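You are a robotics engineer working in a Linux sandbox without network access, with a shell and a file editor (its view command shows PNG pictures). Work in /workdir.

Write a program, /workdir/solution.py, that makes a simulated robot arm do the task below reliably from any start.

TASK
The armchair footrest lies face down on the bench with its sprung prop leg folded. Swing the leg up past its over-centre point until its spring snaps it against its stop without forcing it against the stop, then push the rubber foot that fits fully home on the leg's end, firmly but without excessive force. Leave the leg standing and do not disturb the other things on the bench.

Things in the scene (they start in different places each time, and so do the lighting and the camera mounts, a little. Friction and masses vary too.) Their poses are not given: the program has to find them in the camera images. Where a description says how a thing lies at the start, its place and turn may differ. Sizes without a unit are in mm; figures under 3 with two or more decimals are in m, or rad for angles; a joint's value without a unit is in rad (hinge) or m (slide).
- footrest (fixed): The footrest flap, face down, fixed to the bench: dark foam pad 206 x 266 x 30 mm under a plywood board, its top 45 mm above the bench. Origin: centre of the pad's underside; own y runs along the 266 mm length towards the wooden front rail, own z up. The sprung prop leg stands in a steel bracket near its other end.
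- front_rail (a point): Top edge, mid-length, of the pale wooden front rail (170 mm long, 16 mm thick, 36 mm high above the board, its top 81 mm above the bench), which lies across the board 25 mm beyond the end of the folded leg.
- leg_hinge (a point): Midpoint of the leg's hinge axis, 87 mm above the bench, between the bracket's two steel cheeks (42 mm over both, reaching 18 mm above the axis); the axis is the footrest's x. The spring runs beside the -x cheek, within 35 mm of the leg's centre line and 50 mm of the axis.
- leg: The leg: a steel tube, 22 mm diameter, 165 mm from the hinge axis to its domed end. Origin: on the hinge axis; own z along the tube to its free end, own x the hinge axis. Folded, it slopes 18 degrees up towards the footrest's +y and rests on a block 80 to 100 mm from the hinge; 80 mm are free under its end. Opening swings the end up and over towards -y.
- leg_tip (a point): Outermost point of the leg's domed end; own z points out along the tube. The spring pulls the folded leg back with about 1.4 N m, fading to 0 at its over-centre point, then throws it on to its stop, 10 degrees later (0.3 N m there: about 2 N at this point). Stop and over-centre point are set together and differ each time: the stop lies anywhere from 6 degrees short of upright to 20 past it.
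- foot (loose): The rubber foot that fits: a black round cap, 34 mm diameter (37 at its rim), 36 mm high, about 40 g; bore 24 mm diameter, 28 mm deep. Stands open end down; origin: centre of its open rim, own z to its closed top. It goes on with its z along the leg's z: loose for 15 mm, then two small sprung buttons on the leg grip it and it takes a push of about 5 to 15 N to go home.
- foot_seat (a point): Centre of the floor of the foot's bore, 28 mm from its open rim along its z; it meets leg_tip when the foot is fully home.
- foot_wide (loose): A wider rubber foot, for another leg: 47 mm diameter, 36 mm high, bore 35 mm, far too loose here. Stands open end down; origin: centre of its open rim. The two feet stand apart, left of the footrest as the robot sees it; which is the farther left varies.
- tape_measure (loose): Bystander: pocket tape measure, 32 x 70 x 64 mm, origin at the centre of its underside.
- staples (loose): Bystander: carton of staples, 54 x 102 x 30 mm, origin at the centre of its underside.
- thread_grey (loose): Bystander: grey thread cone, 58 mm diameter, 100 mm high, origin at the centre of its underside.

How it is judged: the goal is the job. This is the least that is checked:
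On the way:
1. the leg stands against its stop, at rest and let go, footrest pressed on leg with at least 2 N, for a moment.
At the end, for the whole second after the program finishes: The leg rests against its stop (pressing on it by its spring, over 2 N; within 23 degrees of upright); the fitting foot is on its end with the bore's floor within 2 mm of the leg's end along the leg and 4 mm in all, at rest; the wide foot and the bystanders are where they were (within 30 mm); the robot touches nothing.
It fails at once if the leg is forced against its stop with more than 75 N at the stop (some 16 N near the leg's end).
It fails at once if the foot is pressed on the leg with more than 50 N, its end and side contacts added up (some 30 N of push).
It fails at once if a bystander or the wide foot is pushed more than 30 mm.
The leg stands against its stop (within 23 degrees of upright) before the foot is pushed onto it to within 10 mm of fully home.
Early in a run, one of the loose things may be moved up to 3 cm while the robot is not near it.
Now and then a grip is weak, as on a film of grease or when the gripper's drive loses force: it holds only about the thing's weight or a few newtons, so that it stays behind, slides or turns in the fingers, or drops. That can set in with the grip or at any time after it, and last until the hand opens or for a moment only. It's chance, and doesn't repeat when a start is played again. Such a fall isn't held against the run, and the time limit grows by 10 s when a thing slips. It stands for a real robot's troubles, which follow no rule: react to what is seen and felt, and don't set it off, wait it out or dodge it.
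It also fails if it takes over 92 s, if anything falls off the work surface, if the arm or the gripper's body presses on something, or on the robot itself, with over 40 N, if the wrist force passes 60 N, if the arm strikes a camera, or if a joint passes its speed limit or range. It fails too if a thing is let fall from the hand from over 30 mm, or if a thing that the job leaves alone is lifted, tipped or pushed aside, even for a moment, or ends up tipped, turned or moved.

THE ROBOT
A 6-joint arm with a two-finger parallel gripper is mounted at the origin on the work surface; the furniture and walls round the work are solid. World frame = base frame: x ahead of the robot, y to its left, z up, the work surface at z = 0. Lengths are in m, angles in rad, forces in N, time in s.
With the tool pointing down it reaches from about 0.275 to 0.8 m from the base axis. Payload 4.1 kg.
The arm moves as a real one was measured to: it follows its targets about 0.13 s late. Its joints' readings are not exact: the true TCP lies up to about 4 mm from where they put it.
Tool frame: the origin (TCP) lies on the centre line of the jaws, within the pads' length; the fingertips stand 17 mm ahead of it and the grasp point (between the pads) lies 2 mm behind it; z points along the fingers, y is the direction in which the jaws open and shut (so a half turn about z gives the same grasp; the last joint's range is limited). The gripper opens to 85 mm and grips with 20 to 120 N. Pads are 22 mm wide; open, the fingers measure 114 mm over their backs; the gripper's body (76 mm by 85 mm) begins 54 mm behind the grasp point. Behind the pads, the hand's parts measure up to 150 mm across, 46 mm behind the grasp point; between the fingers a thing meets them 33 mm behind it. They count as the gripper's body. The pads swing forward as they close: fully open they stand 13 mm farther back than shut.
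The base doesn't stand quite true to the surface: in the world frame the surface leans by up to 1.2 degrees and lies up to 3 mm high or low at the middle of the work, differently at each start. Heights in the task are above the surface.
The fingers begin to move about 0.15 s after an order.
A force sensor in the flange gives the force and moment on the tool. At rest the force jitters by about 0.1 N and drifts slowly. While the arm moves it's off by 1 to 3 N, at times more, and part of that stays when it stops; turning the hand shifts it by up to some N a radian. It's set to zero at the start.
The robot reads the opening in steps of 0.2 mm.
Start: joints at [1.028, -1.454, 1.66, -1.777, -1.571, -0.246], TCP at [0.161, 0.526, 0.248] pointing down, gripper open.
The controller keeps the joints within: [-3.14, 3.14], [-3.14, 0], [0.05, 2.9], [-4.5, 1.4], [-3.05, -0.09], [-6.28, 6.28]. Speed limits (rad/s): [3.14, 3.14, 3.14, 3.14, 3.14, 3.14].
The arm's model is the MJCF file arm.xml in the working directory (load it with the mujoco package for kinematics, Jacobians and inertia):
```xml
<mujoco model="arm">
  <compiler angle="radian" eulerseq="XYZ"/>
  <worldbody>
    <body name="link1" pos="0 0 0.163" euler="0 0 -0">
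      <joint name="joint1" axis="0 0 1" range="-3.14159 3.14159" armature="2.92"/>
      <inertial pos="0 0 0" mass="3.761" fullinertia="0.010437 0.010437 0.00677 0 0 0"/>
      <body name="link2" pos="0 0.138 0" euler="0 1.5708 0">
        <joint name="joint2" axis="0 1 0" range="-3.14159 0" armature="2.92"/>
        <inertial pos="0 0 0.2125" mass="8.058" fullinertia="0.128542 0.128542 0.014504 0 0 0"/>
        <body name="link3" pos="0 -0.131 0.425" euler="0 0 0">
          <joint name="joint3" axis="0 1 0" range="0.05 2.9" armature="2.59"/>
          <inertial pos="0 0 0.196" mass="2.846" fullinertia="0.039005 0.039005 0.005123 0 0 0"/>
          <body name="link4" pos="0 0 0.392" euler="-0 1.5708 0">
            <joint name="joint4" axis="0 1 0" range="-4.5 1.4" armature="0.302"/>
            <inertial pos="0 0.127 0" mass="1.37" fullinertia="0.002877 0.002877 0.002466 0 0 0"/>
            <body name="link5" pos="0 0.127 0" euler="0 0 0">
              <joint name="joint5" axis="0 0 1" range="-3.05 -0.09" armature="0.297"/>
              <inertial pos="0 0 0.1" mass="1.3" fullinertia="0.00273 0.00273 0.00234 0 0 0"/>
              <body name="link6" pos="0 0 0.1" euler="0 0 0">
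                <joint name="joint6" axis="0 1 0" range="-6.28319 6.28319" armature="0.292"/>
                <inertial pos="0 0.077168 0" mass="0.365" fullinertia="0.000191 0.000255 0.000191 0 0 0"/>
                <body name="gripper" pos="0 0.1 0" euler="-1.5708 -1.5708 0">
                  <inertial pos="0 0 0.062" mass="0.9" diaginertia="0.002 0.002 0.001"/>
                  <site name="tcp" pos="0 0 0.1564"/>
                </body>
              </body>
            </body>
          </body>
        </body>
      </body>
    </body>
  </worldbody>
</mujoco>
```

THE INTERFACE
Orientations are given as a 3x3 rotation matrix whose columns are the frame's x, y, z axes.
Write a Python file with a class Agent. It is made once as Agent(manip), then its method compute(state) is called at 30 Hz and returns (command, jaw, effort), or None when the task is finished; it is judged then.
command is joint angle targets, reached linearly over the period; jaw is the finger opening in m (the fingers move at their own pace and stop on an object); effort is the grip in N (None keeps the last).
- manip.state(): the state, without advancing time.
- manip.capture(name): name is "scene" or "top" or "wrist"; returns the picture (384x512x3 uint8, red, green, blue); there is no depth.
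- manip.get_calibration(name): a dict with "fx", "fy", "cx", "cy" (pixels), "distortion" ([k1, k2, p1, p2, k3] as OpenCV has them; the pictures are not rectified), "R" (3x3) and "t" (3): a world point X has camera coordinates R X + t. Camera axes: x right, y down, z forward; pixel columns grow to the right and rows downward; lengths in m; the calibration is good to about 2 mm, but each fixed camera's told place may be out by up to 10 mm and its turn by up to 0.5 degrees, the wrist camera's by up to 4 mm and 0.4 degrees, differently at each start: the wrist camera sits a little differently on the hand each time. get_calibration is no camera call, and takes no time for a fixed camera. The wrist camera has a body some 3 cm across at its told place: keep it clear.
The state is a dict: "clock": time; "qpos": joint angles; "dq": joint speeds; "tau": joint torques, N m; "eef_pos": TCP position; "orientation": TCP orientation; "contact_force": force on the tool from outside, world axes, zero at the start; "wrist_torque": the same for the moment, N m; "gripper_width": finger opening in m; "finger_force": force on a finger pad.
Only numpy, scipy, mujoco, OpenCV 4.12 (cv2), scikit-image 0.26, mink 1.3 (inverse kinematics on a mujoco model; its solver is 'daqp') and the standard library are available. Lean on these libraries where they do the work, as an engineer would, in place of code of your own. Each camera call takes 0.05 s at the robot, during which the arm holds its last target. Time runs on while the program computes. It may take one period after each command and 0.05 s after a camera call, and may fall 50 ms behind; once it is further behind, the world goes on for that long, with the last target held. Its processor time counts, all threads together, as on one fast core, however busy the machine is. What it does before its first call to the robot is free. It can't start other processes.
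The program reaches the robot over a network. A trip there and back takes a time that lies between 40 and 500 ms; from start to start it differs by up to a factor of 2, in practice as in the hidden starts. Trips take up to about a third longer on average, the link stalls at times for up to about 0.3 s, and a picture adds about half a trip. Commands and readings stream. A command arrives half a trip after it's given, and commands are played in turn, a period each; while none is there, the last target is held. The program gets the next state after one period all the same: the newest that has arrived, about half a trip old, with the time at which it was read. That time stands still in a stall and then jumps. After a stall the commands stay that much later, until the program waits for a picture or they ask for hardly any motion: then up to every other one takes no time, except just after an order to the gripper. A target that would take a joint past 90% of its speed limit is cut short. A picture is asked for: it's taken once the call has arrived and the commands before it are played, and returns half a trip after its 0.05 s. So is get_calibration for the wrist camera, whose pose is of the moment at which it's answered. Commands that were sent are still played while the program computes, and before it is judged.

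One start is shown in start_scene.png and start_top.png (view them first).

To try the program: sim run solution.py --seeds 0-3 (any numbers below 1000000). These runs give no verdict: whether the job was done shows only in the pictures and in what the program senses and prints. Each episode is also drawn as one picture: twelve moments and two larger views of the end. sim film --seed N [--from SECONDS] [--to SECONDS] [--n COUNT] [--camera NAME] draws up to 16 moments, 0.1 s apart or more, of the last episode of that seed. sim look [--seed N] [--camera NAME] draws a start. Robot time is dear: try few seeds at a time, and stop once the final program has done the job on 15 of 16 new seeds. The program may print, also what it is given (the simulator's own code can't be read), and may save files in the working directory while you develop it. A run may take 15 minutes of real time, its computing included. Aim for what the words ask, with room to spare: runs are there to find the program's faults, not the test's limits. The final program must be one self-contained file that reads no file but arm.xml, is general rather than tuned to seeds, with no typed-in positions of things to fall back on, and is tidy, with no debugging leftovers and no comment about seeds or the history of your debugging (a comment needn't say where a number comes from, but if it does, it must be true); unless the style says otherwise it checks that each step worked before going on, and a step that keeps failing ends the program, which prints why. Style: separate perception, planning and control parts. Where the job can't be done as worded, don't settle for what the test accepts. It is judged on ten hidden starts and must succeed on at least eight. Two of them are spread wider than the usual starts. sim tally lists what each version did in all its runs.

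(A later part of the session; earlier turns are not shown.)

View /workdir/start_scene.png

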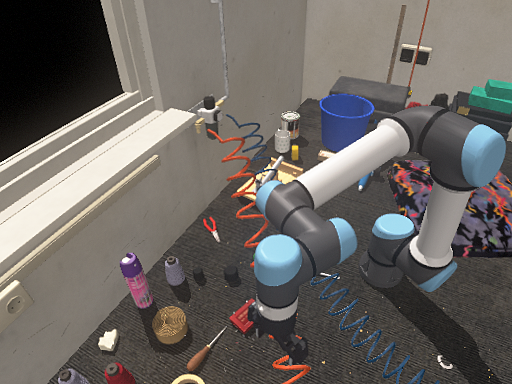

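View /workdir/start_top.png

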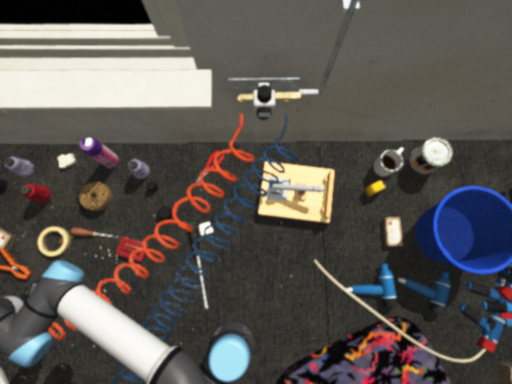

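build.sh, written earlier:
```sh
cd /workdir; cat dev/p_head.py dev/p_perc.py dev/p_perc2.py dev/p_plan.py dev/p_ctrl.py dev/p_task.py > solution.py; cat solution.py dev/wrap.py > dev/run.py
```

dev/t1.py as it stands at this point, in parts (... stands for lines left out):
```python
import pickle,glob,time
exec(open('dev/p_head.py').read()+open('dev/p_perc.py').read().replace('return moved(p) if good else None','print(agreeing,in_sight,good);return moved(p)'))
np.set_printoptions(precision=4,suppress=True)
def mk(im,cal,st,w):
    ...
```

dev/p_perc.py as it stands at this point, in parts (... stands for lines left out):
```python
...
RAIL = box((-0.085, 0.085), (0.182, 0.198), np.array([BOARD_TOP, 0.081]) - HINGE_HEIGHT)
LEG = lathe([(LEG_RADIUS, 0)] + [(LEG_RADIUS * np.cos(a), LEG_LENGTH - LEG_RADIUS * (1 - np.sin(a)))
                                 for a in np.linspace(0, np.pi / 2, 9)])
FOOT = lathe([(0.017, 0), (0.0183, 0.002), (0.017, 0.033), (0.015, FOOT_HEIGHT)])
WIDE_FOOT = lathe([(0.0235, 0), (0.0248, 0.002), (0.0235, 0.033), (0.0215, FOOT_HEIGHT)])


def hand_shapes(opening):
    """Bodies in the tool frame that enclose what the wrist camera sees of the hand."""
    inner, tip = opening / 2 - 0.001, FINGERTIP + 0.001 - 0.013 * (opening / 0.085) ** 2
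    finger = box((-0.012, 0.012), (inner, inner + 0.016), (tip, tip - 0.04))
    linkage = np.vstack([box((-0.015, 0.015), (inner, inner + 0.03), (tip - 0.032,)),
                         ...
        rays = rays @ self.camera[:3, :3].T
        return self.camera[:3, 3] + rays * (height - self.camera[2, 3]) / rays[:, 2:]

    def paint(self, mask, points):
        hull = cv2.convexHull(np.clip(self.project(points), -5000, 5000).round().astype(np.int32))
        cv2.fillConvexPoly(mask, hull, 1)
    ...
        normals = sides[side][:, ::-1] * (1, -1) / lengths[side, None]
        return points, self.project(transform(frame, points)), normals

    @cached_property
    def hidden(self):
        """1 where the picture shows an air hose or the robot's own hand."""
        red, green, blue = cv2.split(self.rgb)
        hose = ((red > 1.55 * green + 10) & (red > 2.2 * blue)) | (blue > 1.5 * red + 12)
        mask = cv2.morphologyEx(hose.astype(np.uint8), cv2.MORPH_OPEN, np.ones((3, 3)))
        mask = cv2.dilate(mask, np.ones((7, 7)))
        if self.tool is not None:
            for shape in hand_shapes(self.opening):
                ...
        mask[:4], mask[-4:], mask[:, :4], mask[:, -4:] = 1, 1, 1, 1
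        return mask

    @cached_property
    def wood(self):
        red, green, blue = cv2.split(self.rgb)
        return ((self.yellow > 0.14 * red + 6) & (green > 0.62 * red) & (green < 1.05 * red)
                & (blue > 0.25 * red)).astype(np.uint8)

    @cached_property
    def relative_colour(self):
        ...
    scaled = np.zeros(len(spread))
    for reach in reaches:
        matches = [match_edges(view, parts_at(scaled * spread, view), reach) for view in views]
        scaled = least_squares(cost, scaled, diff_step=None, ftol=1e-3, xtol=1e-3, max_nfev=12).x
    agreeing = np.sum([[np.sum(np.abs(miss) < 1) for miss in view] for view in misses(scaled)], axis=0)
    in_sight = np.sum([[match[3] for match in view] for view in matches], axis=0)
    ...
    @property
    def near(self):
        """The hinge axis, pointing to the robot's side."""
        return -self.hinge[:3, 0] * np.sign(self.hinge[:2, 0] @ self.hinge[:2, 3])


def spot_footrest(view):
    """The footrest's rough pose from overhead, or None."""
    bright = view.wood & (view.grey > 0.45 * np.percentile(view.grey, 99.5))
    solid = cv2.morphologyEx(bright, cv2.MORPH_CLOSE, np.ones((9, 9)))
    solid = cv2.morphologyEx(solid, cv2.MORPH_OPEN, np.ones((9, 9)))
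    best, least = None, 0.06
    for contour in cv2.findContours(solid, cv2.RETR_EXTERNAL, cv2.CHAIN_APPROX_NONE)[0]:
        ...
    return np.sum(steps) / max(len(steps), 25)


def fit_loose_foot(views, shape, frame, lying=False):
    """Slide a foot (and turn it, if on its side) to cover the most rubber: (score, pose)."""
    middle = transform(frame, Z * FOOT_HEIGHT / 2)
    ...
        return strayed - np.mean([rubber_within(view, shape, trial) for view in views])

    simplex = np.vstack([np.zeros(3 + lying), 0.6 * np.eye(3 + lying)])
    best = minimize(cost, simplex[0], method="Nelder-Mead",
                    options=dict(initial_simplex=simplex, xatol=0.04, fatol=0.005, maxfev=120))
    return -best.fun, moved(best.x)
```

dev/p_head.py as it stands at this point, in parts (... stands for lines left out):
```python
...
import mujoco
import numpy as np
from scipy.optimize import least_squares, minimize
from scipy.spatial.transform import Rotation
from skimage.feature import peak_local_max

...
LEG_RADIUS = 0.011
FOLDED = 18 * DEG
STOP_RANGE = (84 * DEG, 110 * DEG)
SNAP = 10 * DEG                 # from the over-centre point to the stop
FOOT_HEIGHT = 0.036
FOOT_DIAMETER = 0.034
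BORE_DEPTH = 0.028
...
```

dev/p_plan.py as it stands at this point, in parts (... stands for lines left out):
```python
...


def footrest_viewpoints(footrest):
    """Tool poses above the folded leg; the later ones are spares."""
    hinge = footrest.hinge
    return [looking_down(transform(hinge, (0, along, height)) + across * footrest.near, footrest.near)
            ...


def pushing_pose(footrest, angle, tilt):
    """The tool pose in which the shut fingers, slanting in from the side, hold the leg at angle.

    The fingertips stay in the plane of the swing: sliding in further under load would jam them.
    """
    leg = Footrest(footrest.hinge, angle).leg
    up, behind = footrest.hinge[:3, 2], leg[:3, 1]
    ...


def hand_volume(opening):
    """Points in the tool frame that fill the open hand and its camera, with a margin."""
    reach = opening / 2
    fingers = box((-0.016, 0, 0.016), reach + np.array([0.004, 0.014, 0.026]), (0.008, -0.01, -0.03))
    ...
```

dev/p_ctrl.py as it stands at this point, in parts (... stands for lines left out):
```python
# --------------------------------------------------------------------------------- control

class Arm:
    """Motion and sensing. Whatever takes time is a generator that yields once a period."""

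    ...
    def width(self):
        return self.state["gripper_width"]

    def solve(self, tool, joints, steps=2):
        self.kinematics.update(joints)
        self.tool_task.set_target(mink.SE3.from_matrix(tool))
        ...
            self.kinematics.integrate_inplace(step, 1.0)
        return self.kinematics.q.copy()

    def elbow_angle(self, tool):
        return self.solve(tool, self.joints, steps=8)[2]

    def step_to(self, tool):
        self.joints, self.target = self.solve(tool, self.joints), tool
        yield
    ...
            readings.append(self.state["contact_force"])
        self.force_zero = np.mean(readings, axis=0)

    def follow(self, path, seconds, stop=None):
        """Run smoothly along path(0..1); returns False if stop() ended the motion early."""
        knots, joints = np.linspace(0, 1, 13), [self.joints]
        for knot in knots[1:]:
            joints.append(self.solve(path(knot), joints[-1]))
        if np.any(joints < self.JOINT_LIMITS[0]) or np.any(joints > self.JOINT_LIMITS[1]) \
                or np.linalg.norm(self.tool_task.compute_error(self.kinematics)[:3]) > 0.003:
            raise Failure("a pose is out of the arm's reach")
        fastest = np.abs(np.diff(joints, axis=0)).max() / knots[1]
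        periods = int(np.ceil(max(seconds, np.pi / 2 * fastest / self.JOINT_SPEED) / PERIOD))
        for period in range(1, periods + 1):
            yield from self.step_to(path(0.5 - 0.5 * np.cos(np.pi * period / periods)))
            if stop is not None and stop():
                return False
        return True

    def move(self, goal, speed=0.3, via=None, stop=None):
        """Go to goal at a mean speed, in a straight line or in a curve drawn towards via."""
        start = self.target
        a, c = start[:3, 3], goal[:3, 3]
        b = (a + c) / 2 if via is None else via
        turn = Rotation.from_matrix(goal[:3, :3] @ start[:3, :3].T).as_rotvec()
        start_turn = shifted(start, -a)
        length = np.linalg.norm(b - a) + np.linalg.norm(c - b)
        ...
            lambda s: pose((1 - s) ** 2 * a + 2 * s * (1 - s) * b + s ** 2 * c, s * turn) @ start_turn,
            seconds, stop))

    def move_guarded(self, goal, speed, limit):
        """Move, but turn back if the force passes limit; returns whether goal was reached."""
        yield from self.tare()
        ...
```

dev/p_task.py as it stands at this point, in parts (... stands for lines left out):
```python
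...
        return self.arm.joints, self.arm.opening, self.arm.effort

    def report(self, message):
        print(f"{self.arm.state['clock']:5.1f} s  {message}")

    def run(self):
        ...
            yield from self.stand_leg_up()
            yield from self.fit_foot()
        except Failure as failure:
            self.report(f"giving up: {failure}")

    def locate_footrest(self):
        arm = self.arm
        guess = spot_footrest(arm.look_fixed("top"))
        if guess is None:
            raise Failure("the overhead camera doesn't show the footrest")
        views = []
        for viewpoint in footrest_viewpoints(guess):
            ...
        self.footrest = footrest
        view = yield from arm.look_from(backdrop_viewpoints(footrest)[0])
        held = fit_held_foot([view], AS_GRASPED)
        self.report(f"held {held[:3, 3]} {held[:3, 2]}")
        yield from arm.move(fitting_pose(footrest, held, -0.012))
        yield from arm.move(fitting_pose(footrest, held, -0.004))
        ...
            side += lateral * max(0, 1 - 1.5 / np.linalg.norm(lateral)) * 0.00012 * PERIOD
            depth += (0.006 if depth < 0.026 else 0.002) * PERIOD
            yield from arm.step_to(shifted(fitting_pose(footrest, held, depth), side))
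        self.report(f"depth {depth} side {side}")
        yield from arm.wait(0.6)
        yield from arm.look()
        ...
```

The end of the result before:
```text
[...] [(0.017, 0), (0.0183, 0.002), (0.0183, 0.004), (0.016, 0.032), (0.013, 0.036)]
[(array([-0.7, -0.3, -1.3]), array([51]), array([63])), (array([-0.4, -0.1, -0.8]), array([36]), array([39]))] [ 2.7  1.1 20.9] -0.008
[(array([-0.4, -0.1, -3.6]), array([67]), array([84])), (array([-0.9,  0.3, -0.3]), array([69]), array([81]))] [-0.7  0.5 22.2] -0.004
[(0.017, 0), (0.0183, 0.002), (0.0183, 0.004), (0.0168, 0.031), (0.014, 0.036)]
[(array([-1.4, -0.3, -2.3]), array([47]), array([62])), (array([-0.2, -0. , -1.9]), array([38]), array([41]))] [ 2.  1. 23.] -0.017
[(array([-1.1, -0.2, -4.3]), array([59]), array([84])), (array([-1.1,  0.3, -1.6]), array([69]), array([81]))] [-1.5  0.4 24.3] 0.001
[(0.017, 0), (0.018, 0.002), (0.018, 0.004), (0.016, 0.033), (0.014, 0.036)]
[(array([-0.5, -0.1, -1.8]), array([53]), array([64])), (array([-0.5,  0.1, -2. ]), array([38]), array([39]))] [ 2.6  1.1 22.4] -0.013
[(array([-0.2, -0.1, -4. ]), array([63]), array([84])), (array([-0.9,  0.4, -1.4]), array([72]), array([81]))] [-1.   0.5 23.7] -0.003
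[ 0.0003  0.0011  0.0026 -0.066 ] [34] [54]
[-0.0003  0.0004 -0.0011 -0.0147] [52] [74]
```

```bash
cd /workdir; python3 - <<'E'
exec(open('dev/ed.py').read())
cut('dev/p_perc.py','FOOT = lathe([(0.017, 0)','\n\ndef hand_shapes','''FOOT = lathe([(0.017, 0), (0.0183, 0.002), (0.0183, 0.004), (0.016, 0.032), (0.013, FOOT_HEIGHT)])
WIDE_FOOT = lathe([(0.0235, 0), (0.0248, 0.002), (0.0248, 0.004), (0.0225, 0.032), (0.0195, FOOT_HEIGHT)])
''')
sub('dev/p_perc.py',("diff_step=None, ",""),
('''        return -self.hinge[:3, 0] * np.sign(self.hinge[:2, 0] @ self.hinge[:2, 3])
''','''        return -self.hinge[:3, 0] * np.sign(self.hinge[:2, 0] @ self.hinge[:2, 3])

    def support_level(self, place):
        """The height of what a thing at this place rests on: the board or the bench."""
        offset = transform(np.linalg.inv(self.hinge), place)[:2] - (0, HINGE_TO_CENTRE)
        on_board = np.all(np.abs(offset) < np.array(BOARD_SIZE) / 2)
        return self.hinge[2, 3] - HINGE_HEIGHT + BOARD_TOP if on_board else 0.0
'''))
cut('dev/p_perc.py','def fit_loose_foot',None,'')
sub('dev/p_head.py',("def unit(","""def about(point, frame, shift, rotvec):
    \"\"\"The frame turned about a point and then shifted.\"\"\"
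    return pose(point + shift, rotvec) @ pose(-point) @ frame


def heading(angle):
    return np.array([np.cos(angle), np.sin(angle), 0.0])


def unit("""),("SNAP = 10 * DEG                 # from the over-centre point to the stop\n",""))
E
cat > dev/p_perc2.py <<'E'
def middle_of(foot_frame):
    return transform(foot_frame, Z * FOOT_HEIGHT / 2)


@dataclass
class Foot:
    kind: str       # "wide", or how the fitting foot rests: "upright", "lying" or "inverted"
    frame: np.ndarray
    score: float = 0.0

    @property
    def shape(self):
        return WIDE_FOOT if self.kind == "wide" else FOOT

    @property
    def middle(self):
        return middle_of(self.frame)

    @property
    def level(self):
        return self.middle[2] - FOOT_HEIGHT / 2


def resting_pose(middle, axis):
    return pose_from_axes(middle - unit(axis) * FOOT_HEIGHT / 2, axis, X if abs(axis[2]) > 0.7 else Z)


def fit_loose_foot(views, guess):
    """Slide the foot (and turn it, if it lies on its side) to cover the most rubber."""
    lying = guess.kind == "lying"

    def moved(p):
        return about(guess.middle, guess.frame, 0.01 * p[:3], Z * (p[3] * 40 * DEG if lying else 0))

    def cost(p):
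        trial = moved(p)
        strayed = 0.02 * p[2] ** 2 + max(np.linalg.norm(p[:2]) - 1.5, 0) ** 2
        return strayed - np.mean([rubber_within(view, guess.shape, trial) for view in views])

    simplex = np.vstack([np.zeros(3 + lying), 0.6 * np.eye(3 + lying)])
    best = minimize(cost, simplex[0], method="Nelder-Mead",
                    options=dict(initial_simplex=simplex, xatol=0.04, fatol=0.004, maxfev=120))
    return Foot(guess.kind, moved(best.x), -best.fun)


def identify_foot(views, middle, tumbled=False):
    """The foot whose middle is about here, or None. Only a tumbled one may be other than upright."""
    views = [view for view in views if view.shows(middle)]
    if len(views) < 2:
        return None
    small, wide = (fit_loose_foot(views, Foot(kind, resting_pose(middle, Z))) for kind in ("upright", "wide"))
    feet = [small, wide]
    if tumbled:
        feet.append(fit_loose_foot(views, Foot("inverted", resting_pose(small.middle, -Z))))
        feet += [fit_loose_foot(views, Foot("lying", resting_pose(small.middle, heading(turn) - 0.07 * Z)))
                 for turn in np.arange(0, 360, 45) * DEG]
    best = max(feet, key=lambda foot: foot.score)
    return best if best.score > 0.2 and foot_contrast(views, best.shape, best.frame) > 0.35 else None


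def find_feet(views, footrest):
    """The feet that show in at least two of the views, on the bench or on the board."""
    places = []
    for view in views:
        radius = view.focal[0] * FOOT_DIAMETER / 2 / view.camera[2, 3]
        rubber = view.rubber * (view.hidden == 0)
        blob = cv2.GaussianBlur(rubber, (0, 0), 0.6 * radius) - cv2.GaussianBlur(rubber, (0, 0), 1.8 * radius)
        for peak in peak_local_max(blob, int(radius), threshold_abs=0.2, num_peaks=6, exclude_border=False):
            level = footrest.support_level(view.on_level(peak[::-1], BOARD_TOP + FOOT_HEIGHT / 2)[0])
            place = view.on_level(peak[::-1], level + FOOT_HEIGHT / 2)[0]
            if all(np.linalg.norm(place - other) > 0.02 for other in places):
                places.append(place)
    return [foot for place in places if (foot := identify_foot(views, place)) is not None]


def fit_foot_outline(views, frame_in, guesses, spread):
    """The pose, near the best of the guesses, at which the foot's outline fits; None if none does.

    frame_in(view) is the frame that the poses are given in; spread is for shifts and for tilts.
    """
    def support(guess):
        found = [match_edges(view, [(FOOT, frame_in(view) @ guess, rubber_edge)], 4)[0] for view in views]
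        return sum(len(match[0]) for match in found) / max(sum(match[3] for match in found), 20)

    guess = max(guesses, key=support)

    def moved(p):
        return about(middle_of(guess), guess, p[:3], (p[3], p[4], 0))

    p, agreeing, in_sight = fit_outlines(
        views, lambda p, view: [(FOOT, frame_in(view) @ moved(p), rubber_edge)], np.array(spread), (10, 5, 2.5))
    return moved(p) if agreeing[0] > max(14, 0.45 * in_sight[0]) else None


def fit_held_foot(views, as_grasped):
    """The foot's pose in the tool frame, where it may have slid along the fingers."""
    guesses = [shifted(as_grasped, Z * slide) for slide in (0, 0.007, 0.014, -0.007, -0.014)]
    return fit_foot_outline(views, lambda view: view.tool, guesses, (0.003, 0.002, 0.004, 0.2 * DEG, 2 * DEG))


def depth_on_leg(views, footrest):
    """How far the foot's rim is down the leg; None if no foot is seen there."""
    guesses = [pose(Z * (LEG_LENGTH - depth)) for depth in (BORE_DEPTH, 0.021, 0.014)]
    foot = fit_foot_outline(views, lambda _: footrest.leg, guesses, (0.002, 0.002, 0.006, 3 * DEG, 3 * DEG))
    return None if foot is None else LEG_LENGTH - foot[2, 3]


E
python3 - <<'E'
exec(open('dev/ed.py').read())
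sub('dev/p_perc.py',("    def paint(self",'''    def shows(self, point):
        return sample(self.hidden, self.project([point]), 1)[0] == 0

    def paint(self'''))
E
cat > dev/p_plan.py <<'E'
# -------------------------------------------------------------------------------- planning

MID_REACH = 0.54
KEEP_OUT_X = 0.70               # the wall behind the bench begins a little beyond this
PUSH_RADIUS = 0.135             # where the shut fingers bear on the leg
GRASP_OPENING = 0.054
AS_GRASPED = pose(Z * 0.026, X * np.pi)     # an upright foot's pose in the tool frame
HOVER = 0.03                    # of the foot's rim over the leg's end


def looking_down(position, camera_side=-X):
    return pose_from_axes(position, -Z, camera_side)


def footrest_viewpoints(footrest):
    """Tool poses above the folded leg; the later ones are spares."""
    return [looking_down(transform(footrest.hinge, (0, along, height)) + across * footrest.near, footrest.near)
            for along, across, height in ((0.06, 0, 0.16), (0.14, 0.01, 0.11), (0.10, 0.07, 0.15),
                                          (0.17, 0, 0.17))]


def pushing_pose(footrest, angle, tilt):
    """The tool pose in which the shut fingers, slanting in from the side, hold the leg at angle.

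    The fingertips stay in the plane of the swing: sliding in further under load would jam them.
    """
    leg = Footrest(footrest.hinge, angle).leg
    up, behind = footrest.hinge[:3, 2], leg[:3, 1]
    tool = pose_from_axes((0, 0, 0), -np.cos(tilt) * up - np.sin(tilt) * footrest.near, footrest.near)
    normal = unit(np.cross(leg[:3, 2], tool[:3, 2]))
    gap = LEG_RADIUS + np.abs(normal @ tool[:3, :2]) @ (0.011, 0.010)
    crossing = transform(leg, Z * PUSH_RADIUS) + behind * gap / abs(normal @ behind)
    return shifted(tool, crossing - tool[:3, 2] * (FINGERTIP - 0.006))


def choose_push_tilt(footrest, reachable):
    """The flattest slant of the fingers at which the arm can make the whole swing."""
    for tilt in (45 * DEG, 38 * DEG):
        if all(reachable(pushing_pose(footrest, angle, tilt) @ pose(-0.05 * Z)) for angle in (FOLDED, 100 * DEG)):
            return tilt
    return 32 * DEG


def fitting_pose(footrest, held, depth):
    """The tool pose that puts the rim of a foot, held like this, so far down the leg."""
    axis = footrest.leg[:3, 2]
    return pose_from_axes(footrest.tip - depth * axis, axis, footrest.near) @ np.linalg.inv(held)


def leg_viewpoints(footrest):
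    """Tool poses above the standing leg, turned as for fitting the foot; the later ones are spares."""
    above = fitting_pose(footrest, AS_GRASPED, -HOVER)
    return [above @ pose(offset) for offset in ((0, -0.035, 0), (0, 0.035, 0), (0.035, 0, -0.01),
                                                (-0.01, -0.08, -0.01), (0, 0, -0.06))]


def hover_viewpoints(footrest):
    """Tool poses with the pale board behind the held foot; the later ones are spares."""
    above = fitting_pose(footrest, AS_GRASPED, -HOVER)
    return [shifted(above, across * footrest.near + along * footrest.hinge[:3, 1])
            for across, along in ((0.015, 0), (0.06, 0.05), (0.06, 0.11))]


def safe_height(footrest, start, end, least):
    """A height for the TCP between two places: least, or over the leg if that stands near."""
    line = np.linspace(start[:2], end[:2], 12)
    distance = min(np.linalg.norm(line - point[:2], axis=1).min() for point in (footrest.tip, footrest.hinge[:3, 3]))
    return max(least, footrest.tip[2] + 0.06) if distance < 0.15 else least


def bench_viewpoint(footrest, x, y, height):
    place = np.array([np.clip(x, 0.33, MID_REACH + 0.03), y])
    return looking_down((*place, safe_height(footrest, place, place, height)))


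def search_viewpoints(footrest, around=None):
    """Tool poses that sweep the bench: round a given place first, then left of the footrest."""
    first = max(footrest.hinge[1, 3] + 0.25, 0.18)
    places = [(MID_REACH, first + step) for step in (0, 0.13, 0.24)]
    if around is not None:
        places = [around[:2] + offset for offset in ((0, 0.05), (0, -0.05), (-0.12, -0.12), (-0.12, 0.12))] + places
    return [bench_viewpoint(footrest, *place, 0.2) for place in places]


def close_viewpoints(footrest, foot):
    return [bench_viewpoint(footrest, *(foot.middle[:2] + offset), foot.level + 0.125)
            for offset in ((-0.02, 0), (0.03, 0.05), (0.03, -0.05))]


class Surroundings:
    """Rates tool poses near the bench by what is known and seen to be in the hand's way."""

    def __init__(self, views, footrest, wide_foot):
        self.views, self.footrest = views, footrest
        rods = [((0, 0, 0), transform(np.linalg.inv(footrest.hinge), footrest.tip), 0.013),
                ((-0.015, 0, -0.01), (0.015, 0, -0.01), 0.04),
                ((0, 0.085, -0.04), (0, 0.085, 0.005), 0.02),
                ((-0.08, 0.19, -0.02), (0.08, 0.19, -0.02), 0.018)]
        self.rods = [(transform(footrest.hinge, np.linspace(a, b, 12)), radius) for a, b, radius in rods]
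        if wide_foot is not None:
            self.rods.append((wide_foot.middle + np.outer((-0.01, 0, 0.008), Z), 0.028))

    @cached_property
    def hand(self):
        """Points in the tool frame that fill the open hand and its camera, with a margin."""
        fingers = box((-0.014, 0, 0.014), GRASP_OPENING / 2 + np.array([0.003, 0.012, 0.022]), (0.008, -0.01, -0.03))
        linkage = box((-0.028, 0, 0.028), (0.04, 0.06, 0.08), (-0.044, -0.06))
        camera = box((0.06, 0.092), (0.0, 0.028), (-0.108, -0.14))
        half = np.vstack([fingers, linkage, camera])
        return np.vstack([half, half * (1, -1, 1)])

    @cached_property
    def arm_end(self):
        return lathe([(0.048, z) for z in (-0.06, -0.09, -0.12, -0.15, -0.18)] + [(0.07, -0.22), (0.07, -0.28)], 16)

    def collides(self, tool):
        points = transform(tool, np.vstack([self.hand, self.arm_end]))
        on_board = np.all(np.abs(transform(np.linalg.inv(self.footrest.hinge), points) - BOARD.mean(axis=0))
                          < np.ptp(BOARD, axis=0) / 2 + (0.006, 0.006, -0.004), axis=1)
        return (points[:, 0].max() > KEEP_OUT_X or on_board.any()
                or any(cdist(points, line).min() < radius for line, radius in self.rods))

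    def crowding(self, points):
        """How many of the points fall where no view shows bare mat or board behind them."""
        seen, free = np.zeros((2, len(points)), bool)
        for view in self.views:
            pixels = view.project(points)
            visible = sample(view.hidden, pixels, 1) == 0
            seen |= visible
            free |= visible & ((sample(view.clutter, pixels, 1) == 0) | (sample(view.board_like, pixels) > 0))
        return np.sum(seen & ~free) + 0.2 * np.sum(~seen)

    def cost(self, tool):
        turned = angle_between(tool[:3, 0] * (1, 1, 0), -X)
        return np.inf if self.collides(tool) else self.crowding(transform(tool, self.hand)) + 2 * turned


def cheapest(options, cost, reachable):
    """The reachable tool pose of least cost, or None."""
    costs = np.array([cost(option) for option in options])
    return next((options[i] for i in np.argsort(costs) if np.isfinite(costs[i]) and reachable(options[i])), None)


def leaning_poses(point, towards, lean):
    """Both tool poses at a point that lean towards a heading, jaws level: camera over and under."""
    z_axis = -np.cos(lean) * Z - np.sin(lean) * towards
    return [pose_from_axes(point, z_axis, side * towards) for side in (1, -1)]


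def choose_grasp(foot, surroundings, reachable):
    """A grasp from above for an upright foot, else one that leans so that it can be turned over."""
    if foot.kind == "upright":
        point = transform(foot.frame, Z * AS_GRASPED[2, 3])
        options = [looking_down(point, -heading(turn)) for turn in np.arange(-90, 91, 15) * DEG]

        def with_neighbours(tool):
            beside = [surroundings.crowding(transform(tool @ pose(rotvec=Z * turn), surroundings.hand))
                      for turn in (-15 * DEG, 15 * DEG)]
            return surroundings.cost(tool) + 0.25 * sum(beside)

        return cheapest(options, with_neighbours, reachable)
    if foot.kind == "lying":
        ways = [(unit(foot.frame[:3, 2] * (1, 1, 0)), lean * DEG) for lean in (40, 30, 20, 10)]
    else:
        ways = [(heading(turn), 40 * DEG) for turn in np.arange(0, 360, 30) * DEG]
    options = [tool for towards, lean in ways for tool in leaning_poses(foot.middle + 0.006 * Z, towards, lean)]
    return cheapest(options, lambda tool: surroundings.cost(tool) - 10 * angle_between(tool[:3, 2], -Z), reachable)


def choose_set_down(held, spots, surroundings, reachable):
    """A tool pose that rests the held foot on one of the spots, turned as far upright as may be.

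    The foot need not end level: within some 30 degrees it rocks onto its rim or its side.
    """
    in_hand = angle_between(held[:3, 2], -Z)
    lean = min(in_hand if in_hand < 110 * DEG else in_hand - 90 * DEG, 52 * DEG)
    options = []
    for spot, turn in product(spots, np.arange(0, 360, 30) * DEG):
        tool = max(leaning_poses(np.zeros(3), heading(turn), lean), key=lambda tool: (tool @ held)[2, 2])
        lowest = transform(tool @ held, FOOT)[:, 2].min()
        options.append(shifted(tool, spot - middle_of(tool @ held) * (1, 1, 0) + (0.002 - lowest) * Z))
    patch = lathe([(0, 0.01), (0.02, 0.01), (0.04, 0.01)], 8)

    def cost(tool):
        foot = tool @ held
        hard_to_regrasp = 10 * max(foot[0, 2], 0) * (in_hand > 110 * DEG)
        return surroundings.cost(tool) + 2 * surroundings.crowding(patch + middle_of(foot) * (1, 1, 0)) + hard_to_regrasp

    return cheapest(options, cost, reachable)


E
python3 - <<'E'
exec(open('dev/ed.py').read())
sub('dev/p_head.py',("from scipy.spatial.transform","from scipy.spatial.distance import cdist\nfrom scipy.spatial.transform"))
sub('dev/p_perc.py',("    @cached_property\n    def relative_colour",'''    @cached_property
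    def board_like(self):
        """1 where wood is seen that is too pale for anything but the board."""
        return self.wood & (self.rgb[..., 1] > 0.86 * self.rgb[..., 0])

    @cached_property
    def relative_colour'''))
cut('dev/p_ctrl.py','    def elbow_angle','    def step_to','''    def joint_path(self, path):
        """Joint angles at even steps along path(0..1); None if the arm can't follow it."""
        joints = [self.joints]
        for share in np.linspace(0, 1, 13)[1:]:
            joints.append(self.solve(path(share), joints[-1]))
            error = np.linalg.norm(self.tool_task.compute_error(self.kinematics)[:3])
            if error > 0.005 or np.any(joints[-1] < self.JOINT_LIMITS[0]) or np.any(joints[-1] > self.JOINT_LIMITS[1]):
                return None
        return np.array(joints)

    def reachable(self, tool):
        """Whether the arm can take the pose with its elbow not folded far and its wrist off the bench."""
        joints = np.array([np.arctan2(tool[1, 3], tool[0, 3]) - 0.3, -1.4, 1.8, -2.0, -np.pi / 2, -np.pi])
        self.kinematics.update(joints)
        start = self.kinematics.get_transform_frame_to_world("tcp", "site").as_matrix()
        path = curve(start, tool)[0]
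        for share in (0.2, 0.4, 0.6, 0.8, 1, 1):
            joints = self.solve(path(share), joints)
        error = np.linalg.norm(self.tool_task.compute_error(self.kinematics))
        return error < 0.002 and joints[2] < 2.62 and self.kinematics.data.body("link4").xpos[2] > 0.11

''')
cut('dev/p_ctrl.py','    def follow','    def move_guarded','''    def follow(self, path, seconds, stop=None):
        """Run smoothly along path(0..1); returns False if stop() ended the motion early."""
        joints = self.joint_path(path)
        if joints is None:
            raise Failure("a pose is out of the arm's reach")
        fastest = np.abs(np.diff(joints, axis=0)).max() * (len(joints) - 1)
        periods = int(np.ceil(max(seconds, np.pi / 2 * fastest / self.JOINT_SPEED) / PERIOD))
        for period in range(1, periods + 1):
            yield from self.step_to(path(0.5 - 0.5 * np.cos(np.pi * period / periods)))
            if stop is not None and stop():
                return False
        return True

    def move(self, goal, speed=0.3, via=None, stop=None):
        """Go to goal at a mean speed, turning the hand the long way round if the short way is barred."""
        path, length, turn = curve(self.target, goal, via)
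        if turn > 0.2 and self.joint_path(path) is None:
            path, length, turn = curve(self.target, goal, via, long_way=True)
        seconds = max(length / speed, 1.6 * np.sqrt(length), np.sqrt(turn), 0.15)
        return (yield from self.follow(path, seconds, stop))

''')
sub('dev/p_ctrl.py',("class Arm:",'''def curve(start, goal, via=None, long_way=False):
    """A path of poses over 0..1, straight or drawn towards via; also its length and its turn."""
    a, c = start[:3, 3], goal[:3, 3]
    b = (a + c) / 2 if via is None else via
    tipping = Rotation.align_vectors(goal[:3, 2], start[:3, 2])[0].as_rotvec()
    rest = (pose(rotvec=tipping) @ start)[:3, :3].T @ goal[:3, :3]
    twist = np.arctan2(rest[1, 0], rest[0, 0])
    twist -= long_way * np.copysign(2 * np.pi, twist)

    def path(s):
        position = (1 - s) ** 2 * a + 2 * s * (1 - s) * b + s ** 2 * c
        return pose(position, s * tipping) @ shifted(start, -a) @ pose(rotvec=Z * s * twist)

    return path, np.linalg.norm(b - a) + np.linalg.norm(c - b), np.hypot(twist, np.linalg.norm(tipping))


class Arm:'''),
("    def solve(",'''    @property
    def holds_foot(self):
        return 0.027 < self.width < 0.043

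    def solve('''),
("    def jaws(",'''    def press(self, tool_at, depth):
        """Push the foot down the leg from depth until it is felt to stop; tool_at(depth) is the pose.

        The hand gives way to side forces. Returns the depth at which the foot stopped, or None
        if it met no firm resistance.
        """
        yield from self.tare()
        down = unit((tool_at(1) - tool_at(0))[:3, 3])
        aside, sliding, clock = np.zeros(3), 0.0, -1.0
        deadline = self.state["clock"] + 16
        while depth < BORE_DEPTH + 0.009 and self.state["clock"] < deadline:
            if self.state["clock"] == clock:
                yield
                continue
            clock = self.state["clock"]
            push = -self.force @ down
            side = self.force + push * down
            side_load = np.linalg.norm(side)
            near_home = depth > BORE_DEPTH - 0.005
            if not near_home:
                sliding = max(sliding, push)
            firm = np.clip(sliding + 4, 14, 20) if near_home else 20
            if push > firm or side_load > 12:
                yield from self.wait(0.3)
                return (self.tool - tool_at(0))[:3, 3] @ down
            aside += side * max(0, 1 - 1.2 / max(side_load, 0.1)) * 0.00016 * PERIOD
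            speed = 0.003 if near_home else 0.006
            depth += speed * np.clip(1.2 - max(push / firm, side_load / 8), 0.3, 1) * PERIOD
            yield from self.step_to(shifted(tool_at(depth), aside))
        return None

    def jaws('''))
E
cat > dev/p_task.py <<'E'
# ------------------------------------------------------------------------------------ task

class Agent:
    def __init__(self, manip):
        self.arm = Arm(manip)
        self.footrest = None
        self.wide_foot = None
        self.clear_spot = None      # where the fitting foot first stood
        self.last_held_at = None    # where it last left the hand
        self.steps = self.run()

    def compute(self, state):
        self.arm.state = state
        try:
            next(self.steps)
        except StopIteration:
            return None
        return self.arm.joints, self.arm.opening, self.arm.effort

    def report(self, message):
        print(f"{self.arm.state['clock']:5.1f} s  {message}")

    def run(self):
        try:
            yield from self.stand_leg_up()
            yield from self.fit_foot()
            self.report("done: the leg stands and the foot is home")
        except Failure as failure:
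            self.report(f"giving up: {failure}")
        yield from self.arm.settle()

    # The leg.

    def stand_leg_up(self):
        guess = spot_footrest(self.arm.look_fixed("top"))
        if guess is None:
            raise Failure("the overhead camera doesn't show the footrest")
        for _ in range(3):
            guess = yield from self.survey(footrest_viewpoints(guess), guess, 0.01, 2 * DEG, 0.3 * DEG, (20, 10, 4, 2))
            angle = yield from self.swing_leg(guess)
            if angle is not None:
                break
            self.report("the fingers didn't lift the leg")
        else:
            raise Failure("the leg can't be lifted")
        guess = Footrest(guess.hinge, angle)
        self.footrest = yield from self.survey(leg_viewpoints(guess), guess, 0.002, 0.3 * DEG, 1.5 * DEG, (12, 6, 3, 2))
        if not STOP_RANGE[0] - 3 * DEG < self.footrest.angle < STOP_RANGE[1] + 3 * DEG:
            raise Failure("the leg doesn't stand at its stop")
        self.report(f"the leg stands at {self.footrest.angle / DEG:.1f} degrees")

    def survey(self, viewpoints, guess, *tolerances):
        """Look from two or more of the viewpoints, until the footrest fits the pictures."""
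        views = []
        for viewpoint in viewpoints:
            views.append((yield from self.arm.look_from(viewpoint, speed=0.4)))
            footrest = fit_footrest(views, guess, *tolerances) if len(views) > 1 else None
            if footrest is not None:
                return footrest
        raise Failure("the footrest and its leg don't fit the wrist pictures")

    def swing_leg(self, footrest):
        """Lift the leg on the shut fingers until it snaps away; its angle then, or None if still folded."""
        arm = self.arm
        tilt = choose_push_tilt(footrest, arm.reachable)
        under = FOLDED - 4 * DEG
        start = pushing_pose(footrest, under, tilt)
        beside = start @ pose(-0.05 * Z)

        def swing(first, last, stop=None):
            return arm.follow(lambda s: pushing_pose(footrest, first + s * (last - first), tilt),
                              0.2 + 2.2 * abs(last - first), stop)

        arm.opening = 0.0
        yield from arm.move(beside, via=beside[:3, 3] + 0.05 * Z)
        angle = None
        if (yield from arm.move_guarded(start, 0.07, 8)):
            if not (yield from swing(under, SHORT_OF_CENTRE, lambda: np.linalg.norm(arm.force) > 35)):
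                raise Failure("the leg is too stiff to swing")
            angle = yield from self.ease_over_centre(footrest, swing)
        clear = arm.target @ pose(-0.055 * Z)
        yield from arm.move(shifted(clear, 0.06 * Z), via=clear[:3, 3])
        arm.opening = 0.085
        return angle

    def ease_over_centre(self, footrest, swing):
        """Push on in steps, looking after each, until the leg runs ahead of the fingers.

        A step is half the leg's free run from over-centre to its stop, so it never reaches the stop.
        """
        arm = self.arm
        pushed, lead = SHORT_OF_CENTRE, None
        while pushed < STOP_RANGE[1] - 3 * DEG:
            seen = measure_leg_angle((yield from arm.look()), footrest, pushed - 6 * DEG, pushed + 18 * DEG)
            if seen is None:
                # Something hides the leg. Drawn back, the fingers leave it behind only if it has snapped.
                back = min(SHORT_OF_CENTRE, pushed - 12 * DEG)
                yield from swing(pushed, back)
                seen = measure_leg_angle((yield from arm.look()), footrest, FOLDED - 5 * DEG, STOP_RANGE[1] + 5 * DEG)
                if seen is None:
                    raise Failure("the leg can't be seen")
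                if abs(seen - back) > 8 * DEG:
                    return seen if seen > back else None
                lead = seen - back if lead is None else lead
                yield from swing(back, pushed)
                seen = pushed + lead
            lead = np.clip(seen - pushed, -5 * DEG, 5 * DEG) if lead is None else min(lead, seen - pushed)
            gap = seen - pushed - lead
            self.report(f"pushed {pushed / DEG:.1f} seen {seen / DEG:.1f}")
            if gap > 3.5 * DEG:
                return seen
            step = 5 * DEG if gap < 1.2 * DEG else 1.5 * DEG
            yield from swing(pushed, pushed + step)
            pushed += step
        raise Failure("the leg doesn't snap over")

    # The foot.

    def fit_foot(self):
        for _ in range(7):
            foot, surroundings = yield from self.find_foot()
            grasp = choose_grasp(foot, surroundings, self.arm.reachable)
            if grasp is None:
                raise Failure("the hand can't get at the foot")
            if foot.kind != "upright":
                yield from self.turn_over(foot, grasp, surroundings)
            elif (yield from self.pick(grasp)) and (yield from self.put_on_leg(grasp)):
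                return
        raise Failure("the foot keeps getting away")

    def travel(self, goal, least=0.15):
        """Go to goal by way of a height that clears the things on the bench."""
        start = self.arm.target
        height = safe_height(self.footrest, start[:3, 3], goal[:3, 3], least)
        for tool in (start, goal):
            if tool[2, 3] < height - 0.03:
                yield from self.arm.move(shifted(tool, (height - tool[2, 3]) * Z))
        yield from self.arm.move(goal)

    def find_foot(self):
        """Search for the fitting foot and look at it closely; returns it and its surroundings."""
        arm, views, rejected = self.arm, [], []
        tumbled = self.last_held_at is not None
        arm.opening = 0.085
        for viewpoint in search_viewpoints(self.footrest, self.last_held_at):
            if views or tumbled:
                yield from self.travel(viewpoint)
            else:
                yield from arm.move(viewpoint, via=np.append(viewpoint[:2, 3], arm.target[2, 3] + 0.02))
            views.append((yield from arm.look()))
            feet = sorted(find_feet(views[-4:], self.footrest), key=lambda foot: -foot.score) if len(views) > 1 else []
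            if not tumbled:
                self.wide_foot = next((foot for foot in feet if foot.kind == "wide"), None)
            self.report(str([(f.kind, round(f.score, 2), f.middle.round(3)) for f in feet]))
            for foot in feet:
                others = rejected + ([self.wide_foot] if self.wide_foot else [])
                if any(np.linalg.norm(foot.middle - other.middle) < 0.03 for other in others):
                    continue
                for close in close_viewpoints(self.footrest, foot)[:3 if tumbled else 1]:
                    yield from self.travel(close, least=0.12)
                    views.append((yield from arm.look()))
                checked = identify_foot(views[-3:], foot.middle, tumbled)
                if checked is not None and checked.kind != "wide":
                    self.report(f"found the foot, {checked.kind}, at {checked.middle.round(3)}")
                    if not tumbled:
                        self.clear_spot = checked.frame[:3, 3]
                    return checked, Surroundings(views, self.footrest, self.wide_foot)
                rejected.append(foot)
        raise Failure("the fitting foot isn't to be seen")

    def pick(self, grasp):
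        """Grasp the foot and lift it a little; returns whether it is in the hand."""
        arm = self.arm
        self.last_held_at = grasp[:3, 3]
        arm.opening = GRASP_OPENING
        above = shifted(grasp, 0.05 * Z)
        yield from arm.move(shifted(above, max(arm.target[2, 3] - above[2, 3] - 0.05, 0) * Z))
        if not (yield from arm.move_guarded(grasp, 0.08, 8)):
            self.report("the hand met something on its way down")
            return False
        yield from arm.jaws(0.0)
        if arm.holds_foot:
            yield from arm.move(above, 0.1)
            yield from arm.settle()
        if not arm.holds_foot:
            self.report("the foot stayed behind")
            yield from arm.jaws(GRASP_OPENING)
            yield from arm.move(above, 0.1)
            return False
        return True

    def lost_foot(self):
        """Whether the foot has left the hand; if not, notes where it is."""
        if self.arm.holds_foot:
            self.last_held_at = self.arm.tool[:3, 3]
        return not self.arm.holds_foot

    def turn_over(self, foot, grasp, surroundings):
        """Give a tumbled foot a quarter turn towards upright and put it down again."""
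        arm = self.arm
        held = np.linalg.inv(grasp) @ foot.frame
        spots = [self.clear_spot] + [foot.middle * (1, 1, 0) + foot.level * Z] * bool(foot.level < 0.02)
        set_down = choose_set_down(held, spots, surroundings, arm.reachable)
        if set_down is None:
            raise Failure("there is no room to turn the foot over")
        yield from self.travel(shifted(grasp, 0.08 * Z))
        if not (yield from self.pick(grasp)):
            return
        yield from self.travel(shifted(set_down, 0.03 * Z))
        if self.lost_foot():
            return
        yield from arm.tare()
        yield from arm.move(set_down, 0.03, stop=lambda: np.linalg.norm(arm.force) > 4)
        self.last_held_at = set_down[:3, 3]
        yield from arm.jaws(GRASP_OPENING)
        yield from arm.move(shifted(arm.target, 0.06 * Z))

    def put_on_leg(self, grasp):
        """Carry the foot to the leg and push it home; returns False if it got away."""
        arm, footrest = self.arm, self.footrest
        hover = hover_viewpoints(footrest)[0]
        rise = np.append((3 * grasp[:2, 3] + hover[:2, 3]) / 4, hover[2, 3] + 0.04)
        rise[0] = min(rise[0], MID_REACH)
        yield from arm.move(shifted(grasp, 0.115 * Z))
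        yield from arm.move(hover, via=rise, stop=self.lost_foot)
        for _ in range(3):
            held = yield from self.measure_held_foot()
            if held is None:
                self.report("the foot fell from the hand")
                return False
            self.report(f"held {held[:3, 3]} {held[:3, 2]}")
            yield from arm.move(fitting_pose(footrest, held, 0), 0.06, via=fitting_pose(footrest, held, -0.02)[:3, 3])
            depth = yield from arm.press(lambda depth: fitting_pose(footrest, held, depth), 0)
            self.report(f"depth {depth}")
            if depth is None or depth > BORE_DEPTH - 0.005:
                return (yield from self.finish(felt_home=depth is not None))
            self.report("the foot jammed on the leg's end")
            yield from arm.move(arm.target @ pose(-Z * (depth + 0.01)), 0.04)
        raise Failure("the foot won't go onto the leg")

    def measure_held_foot(self):
        """The foot's pose in the tool frame, or None if it is gone."""
        views = []
        for viewpoint in hover_viewpoints(self.footrest):
            if self.lost_foot():
                return None
            views.append((yield from self.arm.look_from(viewpoint)))
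            held = fit_held_foot(views, AS_GRASPED)
            if held is not None and not self.lost_foot():
                return held
        if self.lost_foot():
            return None
        raise Failure("the foot can't be made out in the hand")

    def finish(self, felt_home):
        """Let go and check the foot; press it with the fingertips if it slid in the hand instead."""
        arm, footrest = self.arm, self.footrest
        fingertips = pose(Z * (FINGERTIP + FOOT_HEIGHT), X * np.pi)
        self.last_held_at = footrest.tip
        yield from arm.jaws(GRASP_OPENING)
        for _ in range(3):
            yield from arm.move(fitting_pose(footrest, AS_GRASPED, -HOVER - 0.01), 0.1)
            arm.opening, views, depth = 0.085, [], None
            for viewpoint in leg_viewpoints(footrest)[:4]:
                views.append((yield from arm.look_from(viewpoint @ pose(-0.01 * Z))))
                if len(views) > 1 and (depth := depth_on_leg(views, footrest)) is not None:
                    break
            self.report(f"seen depth {depth}")
            if felt_home and (depth is None or depth > BORE_DEPTH - 0.004):
                return True
            if depth is None:
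                self.report("the foot isn't on the leg")
                return False
            self.report("the foot isn't home yet: pressing it with the fingertips")
            arm.opening, depth = 0.0, min(depth, BORE_DEPTH - 0.004) - 0.006
            yield from arm.move(fitting_pose(footrest, fingertips, depth - 0.025))
            yield from arm.move(fitting_pose(footrest, fingertips, depth), 0.04)
            depth = yield from arm.press(lambda depth: fitting_pose(footrest, fingertips, depth), depth)
            self.report(f"depth {depth}")
            felt_home = depth is not None and depth > BORE_DEPTH - 0.006
        raise Failure("the foot won't go home")
E
python3 - <<'E'
exec(open('/workdir/dev/ed.py').read())
sub('/workdir/dev/p_plan.py',("GRASP_OPENING = 0.054\n","SHORT_OF_CENTRE = 68 * DEG      # safely before the earliest over-centre point\nGRASP_OPENING = 0.054\n"))
E
sh dev/build.sh; sim run dev/run.py --seeds 4-7 | tee out.txt
```

```text
seed 4: ran (1.63 s)
  peaks (forces smoothed over 0.04 s; joint_speed as a share of its limit): {'wrist_N': 0.03, 'joint_speed': 0.0}
  printed:
      0.0 s  giving up: the overhead camera doesn't show the footrest
    data/r_17992193599_1948.pkl
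seed 5: ran (21.82 s, 0.47 s of it while the program computed)
  peaks (forces smoothed over 0.04 s; joint_speed as a share of its limit): {'wrist_N': 15.47, 'joint_speed': 0.71}
  printed:
      9.6 s  pushed 68.0 seen 67.6
     10.5 s  pushed 73.0 seen 73.4
     11.3 s  pushed 78.0 seen 84.8
     14.3 s  the leg stands at 85.4 degrees
     16.3 s  []
     17.5 s  [('wide', np.float64(1.1), array([0.486, 0.393, 0.013])), ('upright', np.float64(0.51), array([0.43 , 0.214, 0.016]))]
     20.2 s  [('wide', np.float64(0.9), array([0.487, 0.39 , 0.018])), ('wide', np.float64(0.88), array([0.484, 0.389, 0.018])), ('upright', np.float64(0.37), array([0.431, 0.213, 0.019]))]
     20.2 s  giving up: the fitting foot isn't to be seen
    data/r_17992194222_1950.pkl
seed 6: ran (46.88 s, 0.63 s of it while the program computed)
  peaks (forces smoothed over 0.04 s; joint_speed as a share of its limit): {'wrist_N': 18.38, 'joint_speed': 0.71}
  printed:
      9.3 s  pushed 68.0 seen 68.8
     10.1 s  pushed 73.0 seen 74.2
     10.9 s  pushed 78.0 seen 79.6
     11.7 s  pushed 83.0 seen 85.0
     12.4 s  pushed 84.5 seen 86.5
     13.1 s  pushed 86.0 seen 88.0
     13.8 s  pushed 87.5 seen 89.5
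     14.5 s  pushed 89.0 seen 91.0
     15.1 s  pushed 90.5 seen 92.5
     15.8 s  pushed 92.0 seen 94.0
     16.4 s  pushed 93.5 seen 95.1
     17.3 s  pushed 98.5 seen 109.7
     22.4 s  the leg stands at 110.6 degrees
     24.5 s  []
     25.6 s  [('wide', np.float64(0.96), array([0.461, 0.261, 0.014])), ('upright', np.float64(0.49), array([0.452, 0.348, 0.017]))]
     26.7 s  found the foot, upright, at [0.453 0.347 0.021]
     32.9 s  held [0.0009306  0.0018222  0.02115436] [ 6.57882339e-03 -3.00688251e-05 -9.99978359e-01]
     42.0 s  depth 0.03068949897198504
     45.3 s  seen depth 0.028824916903497227
     45.3 s  done: the leg stands and the foot is home
    data/r_17992195029_1951.pkl
seed 7: ran (39.13 s, 0.3 s of it while the program computed)
  peaks (forces smoothed over 0.04 s; joint_speed as a share of its limit): {'wrist_N': 19.2, 'joint_speed': 0.71}
  printed:
      9.4 s  pushed 68.0 seen 68.0
     10.3 s  pushed 73.0 seen 73.0
     11.2 s  pushed 78.0 seen 78.4
     12.2 s  pushed 83.0 seen 91.8
     15.2 s  the leg stands at 92.3 degrees
     17.1 s  []
     18.2 s  [('wide', np.float64(1.02), array([0.465, 0.172, 0.012])), ('upright', np.float64(0.42), array([0.448, 0.28 , 0.017]))]
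     19.5 s  found the foot, upright, at [0.45  0.279 0.017]
     25.4 s  held [ 0.00054487 -0.00055229  0.01843494] [ 4.55190560e-03 -1.59102856e-04 -9.99989627e-01]
     34.3 s  depth 0.030837593645835753
     37.5 s  seen depth 0.02868188150311421
     37.5 s  done: the leg stands and the foot is home
    data/r_17992194665_1952.pkl
seed 4 drawn, picture: /workdir/pics/film_15_4.png
seed 5 drawn, picture: /workdir/pics/film_15_5.png
seed 6 drawn, picture: /workdir/pics/film_15_6.png
seed 7 drawn, picture: /workdir/pics/film_15_7.png
4 run
```

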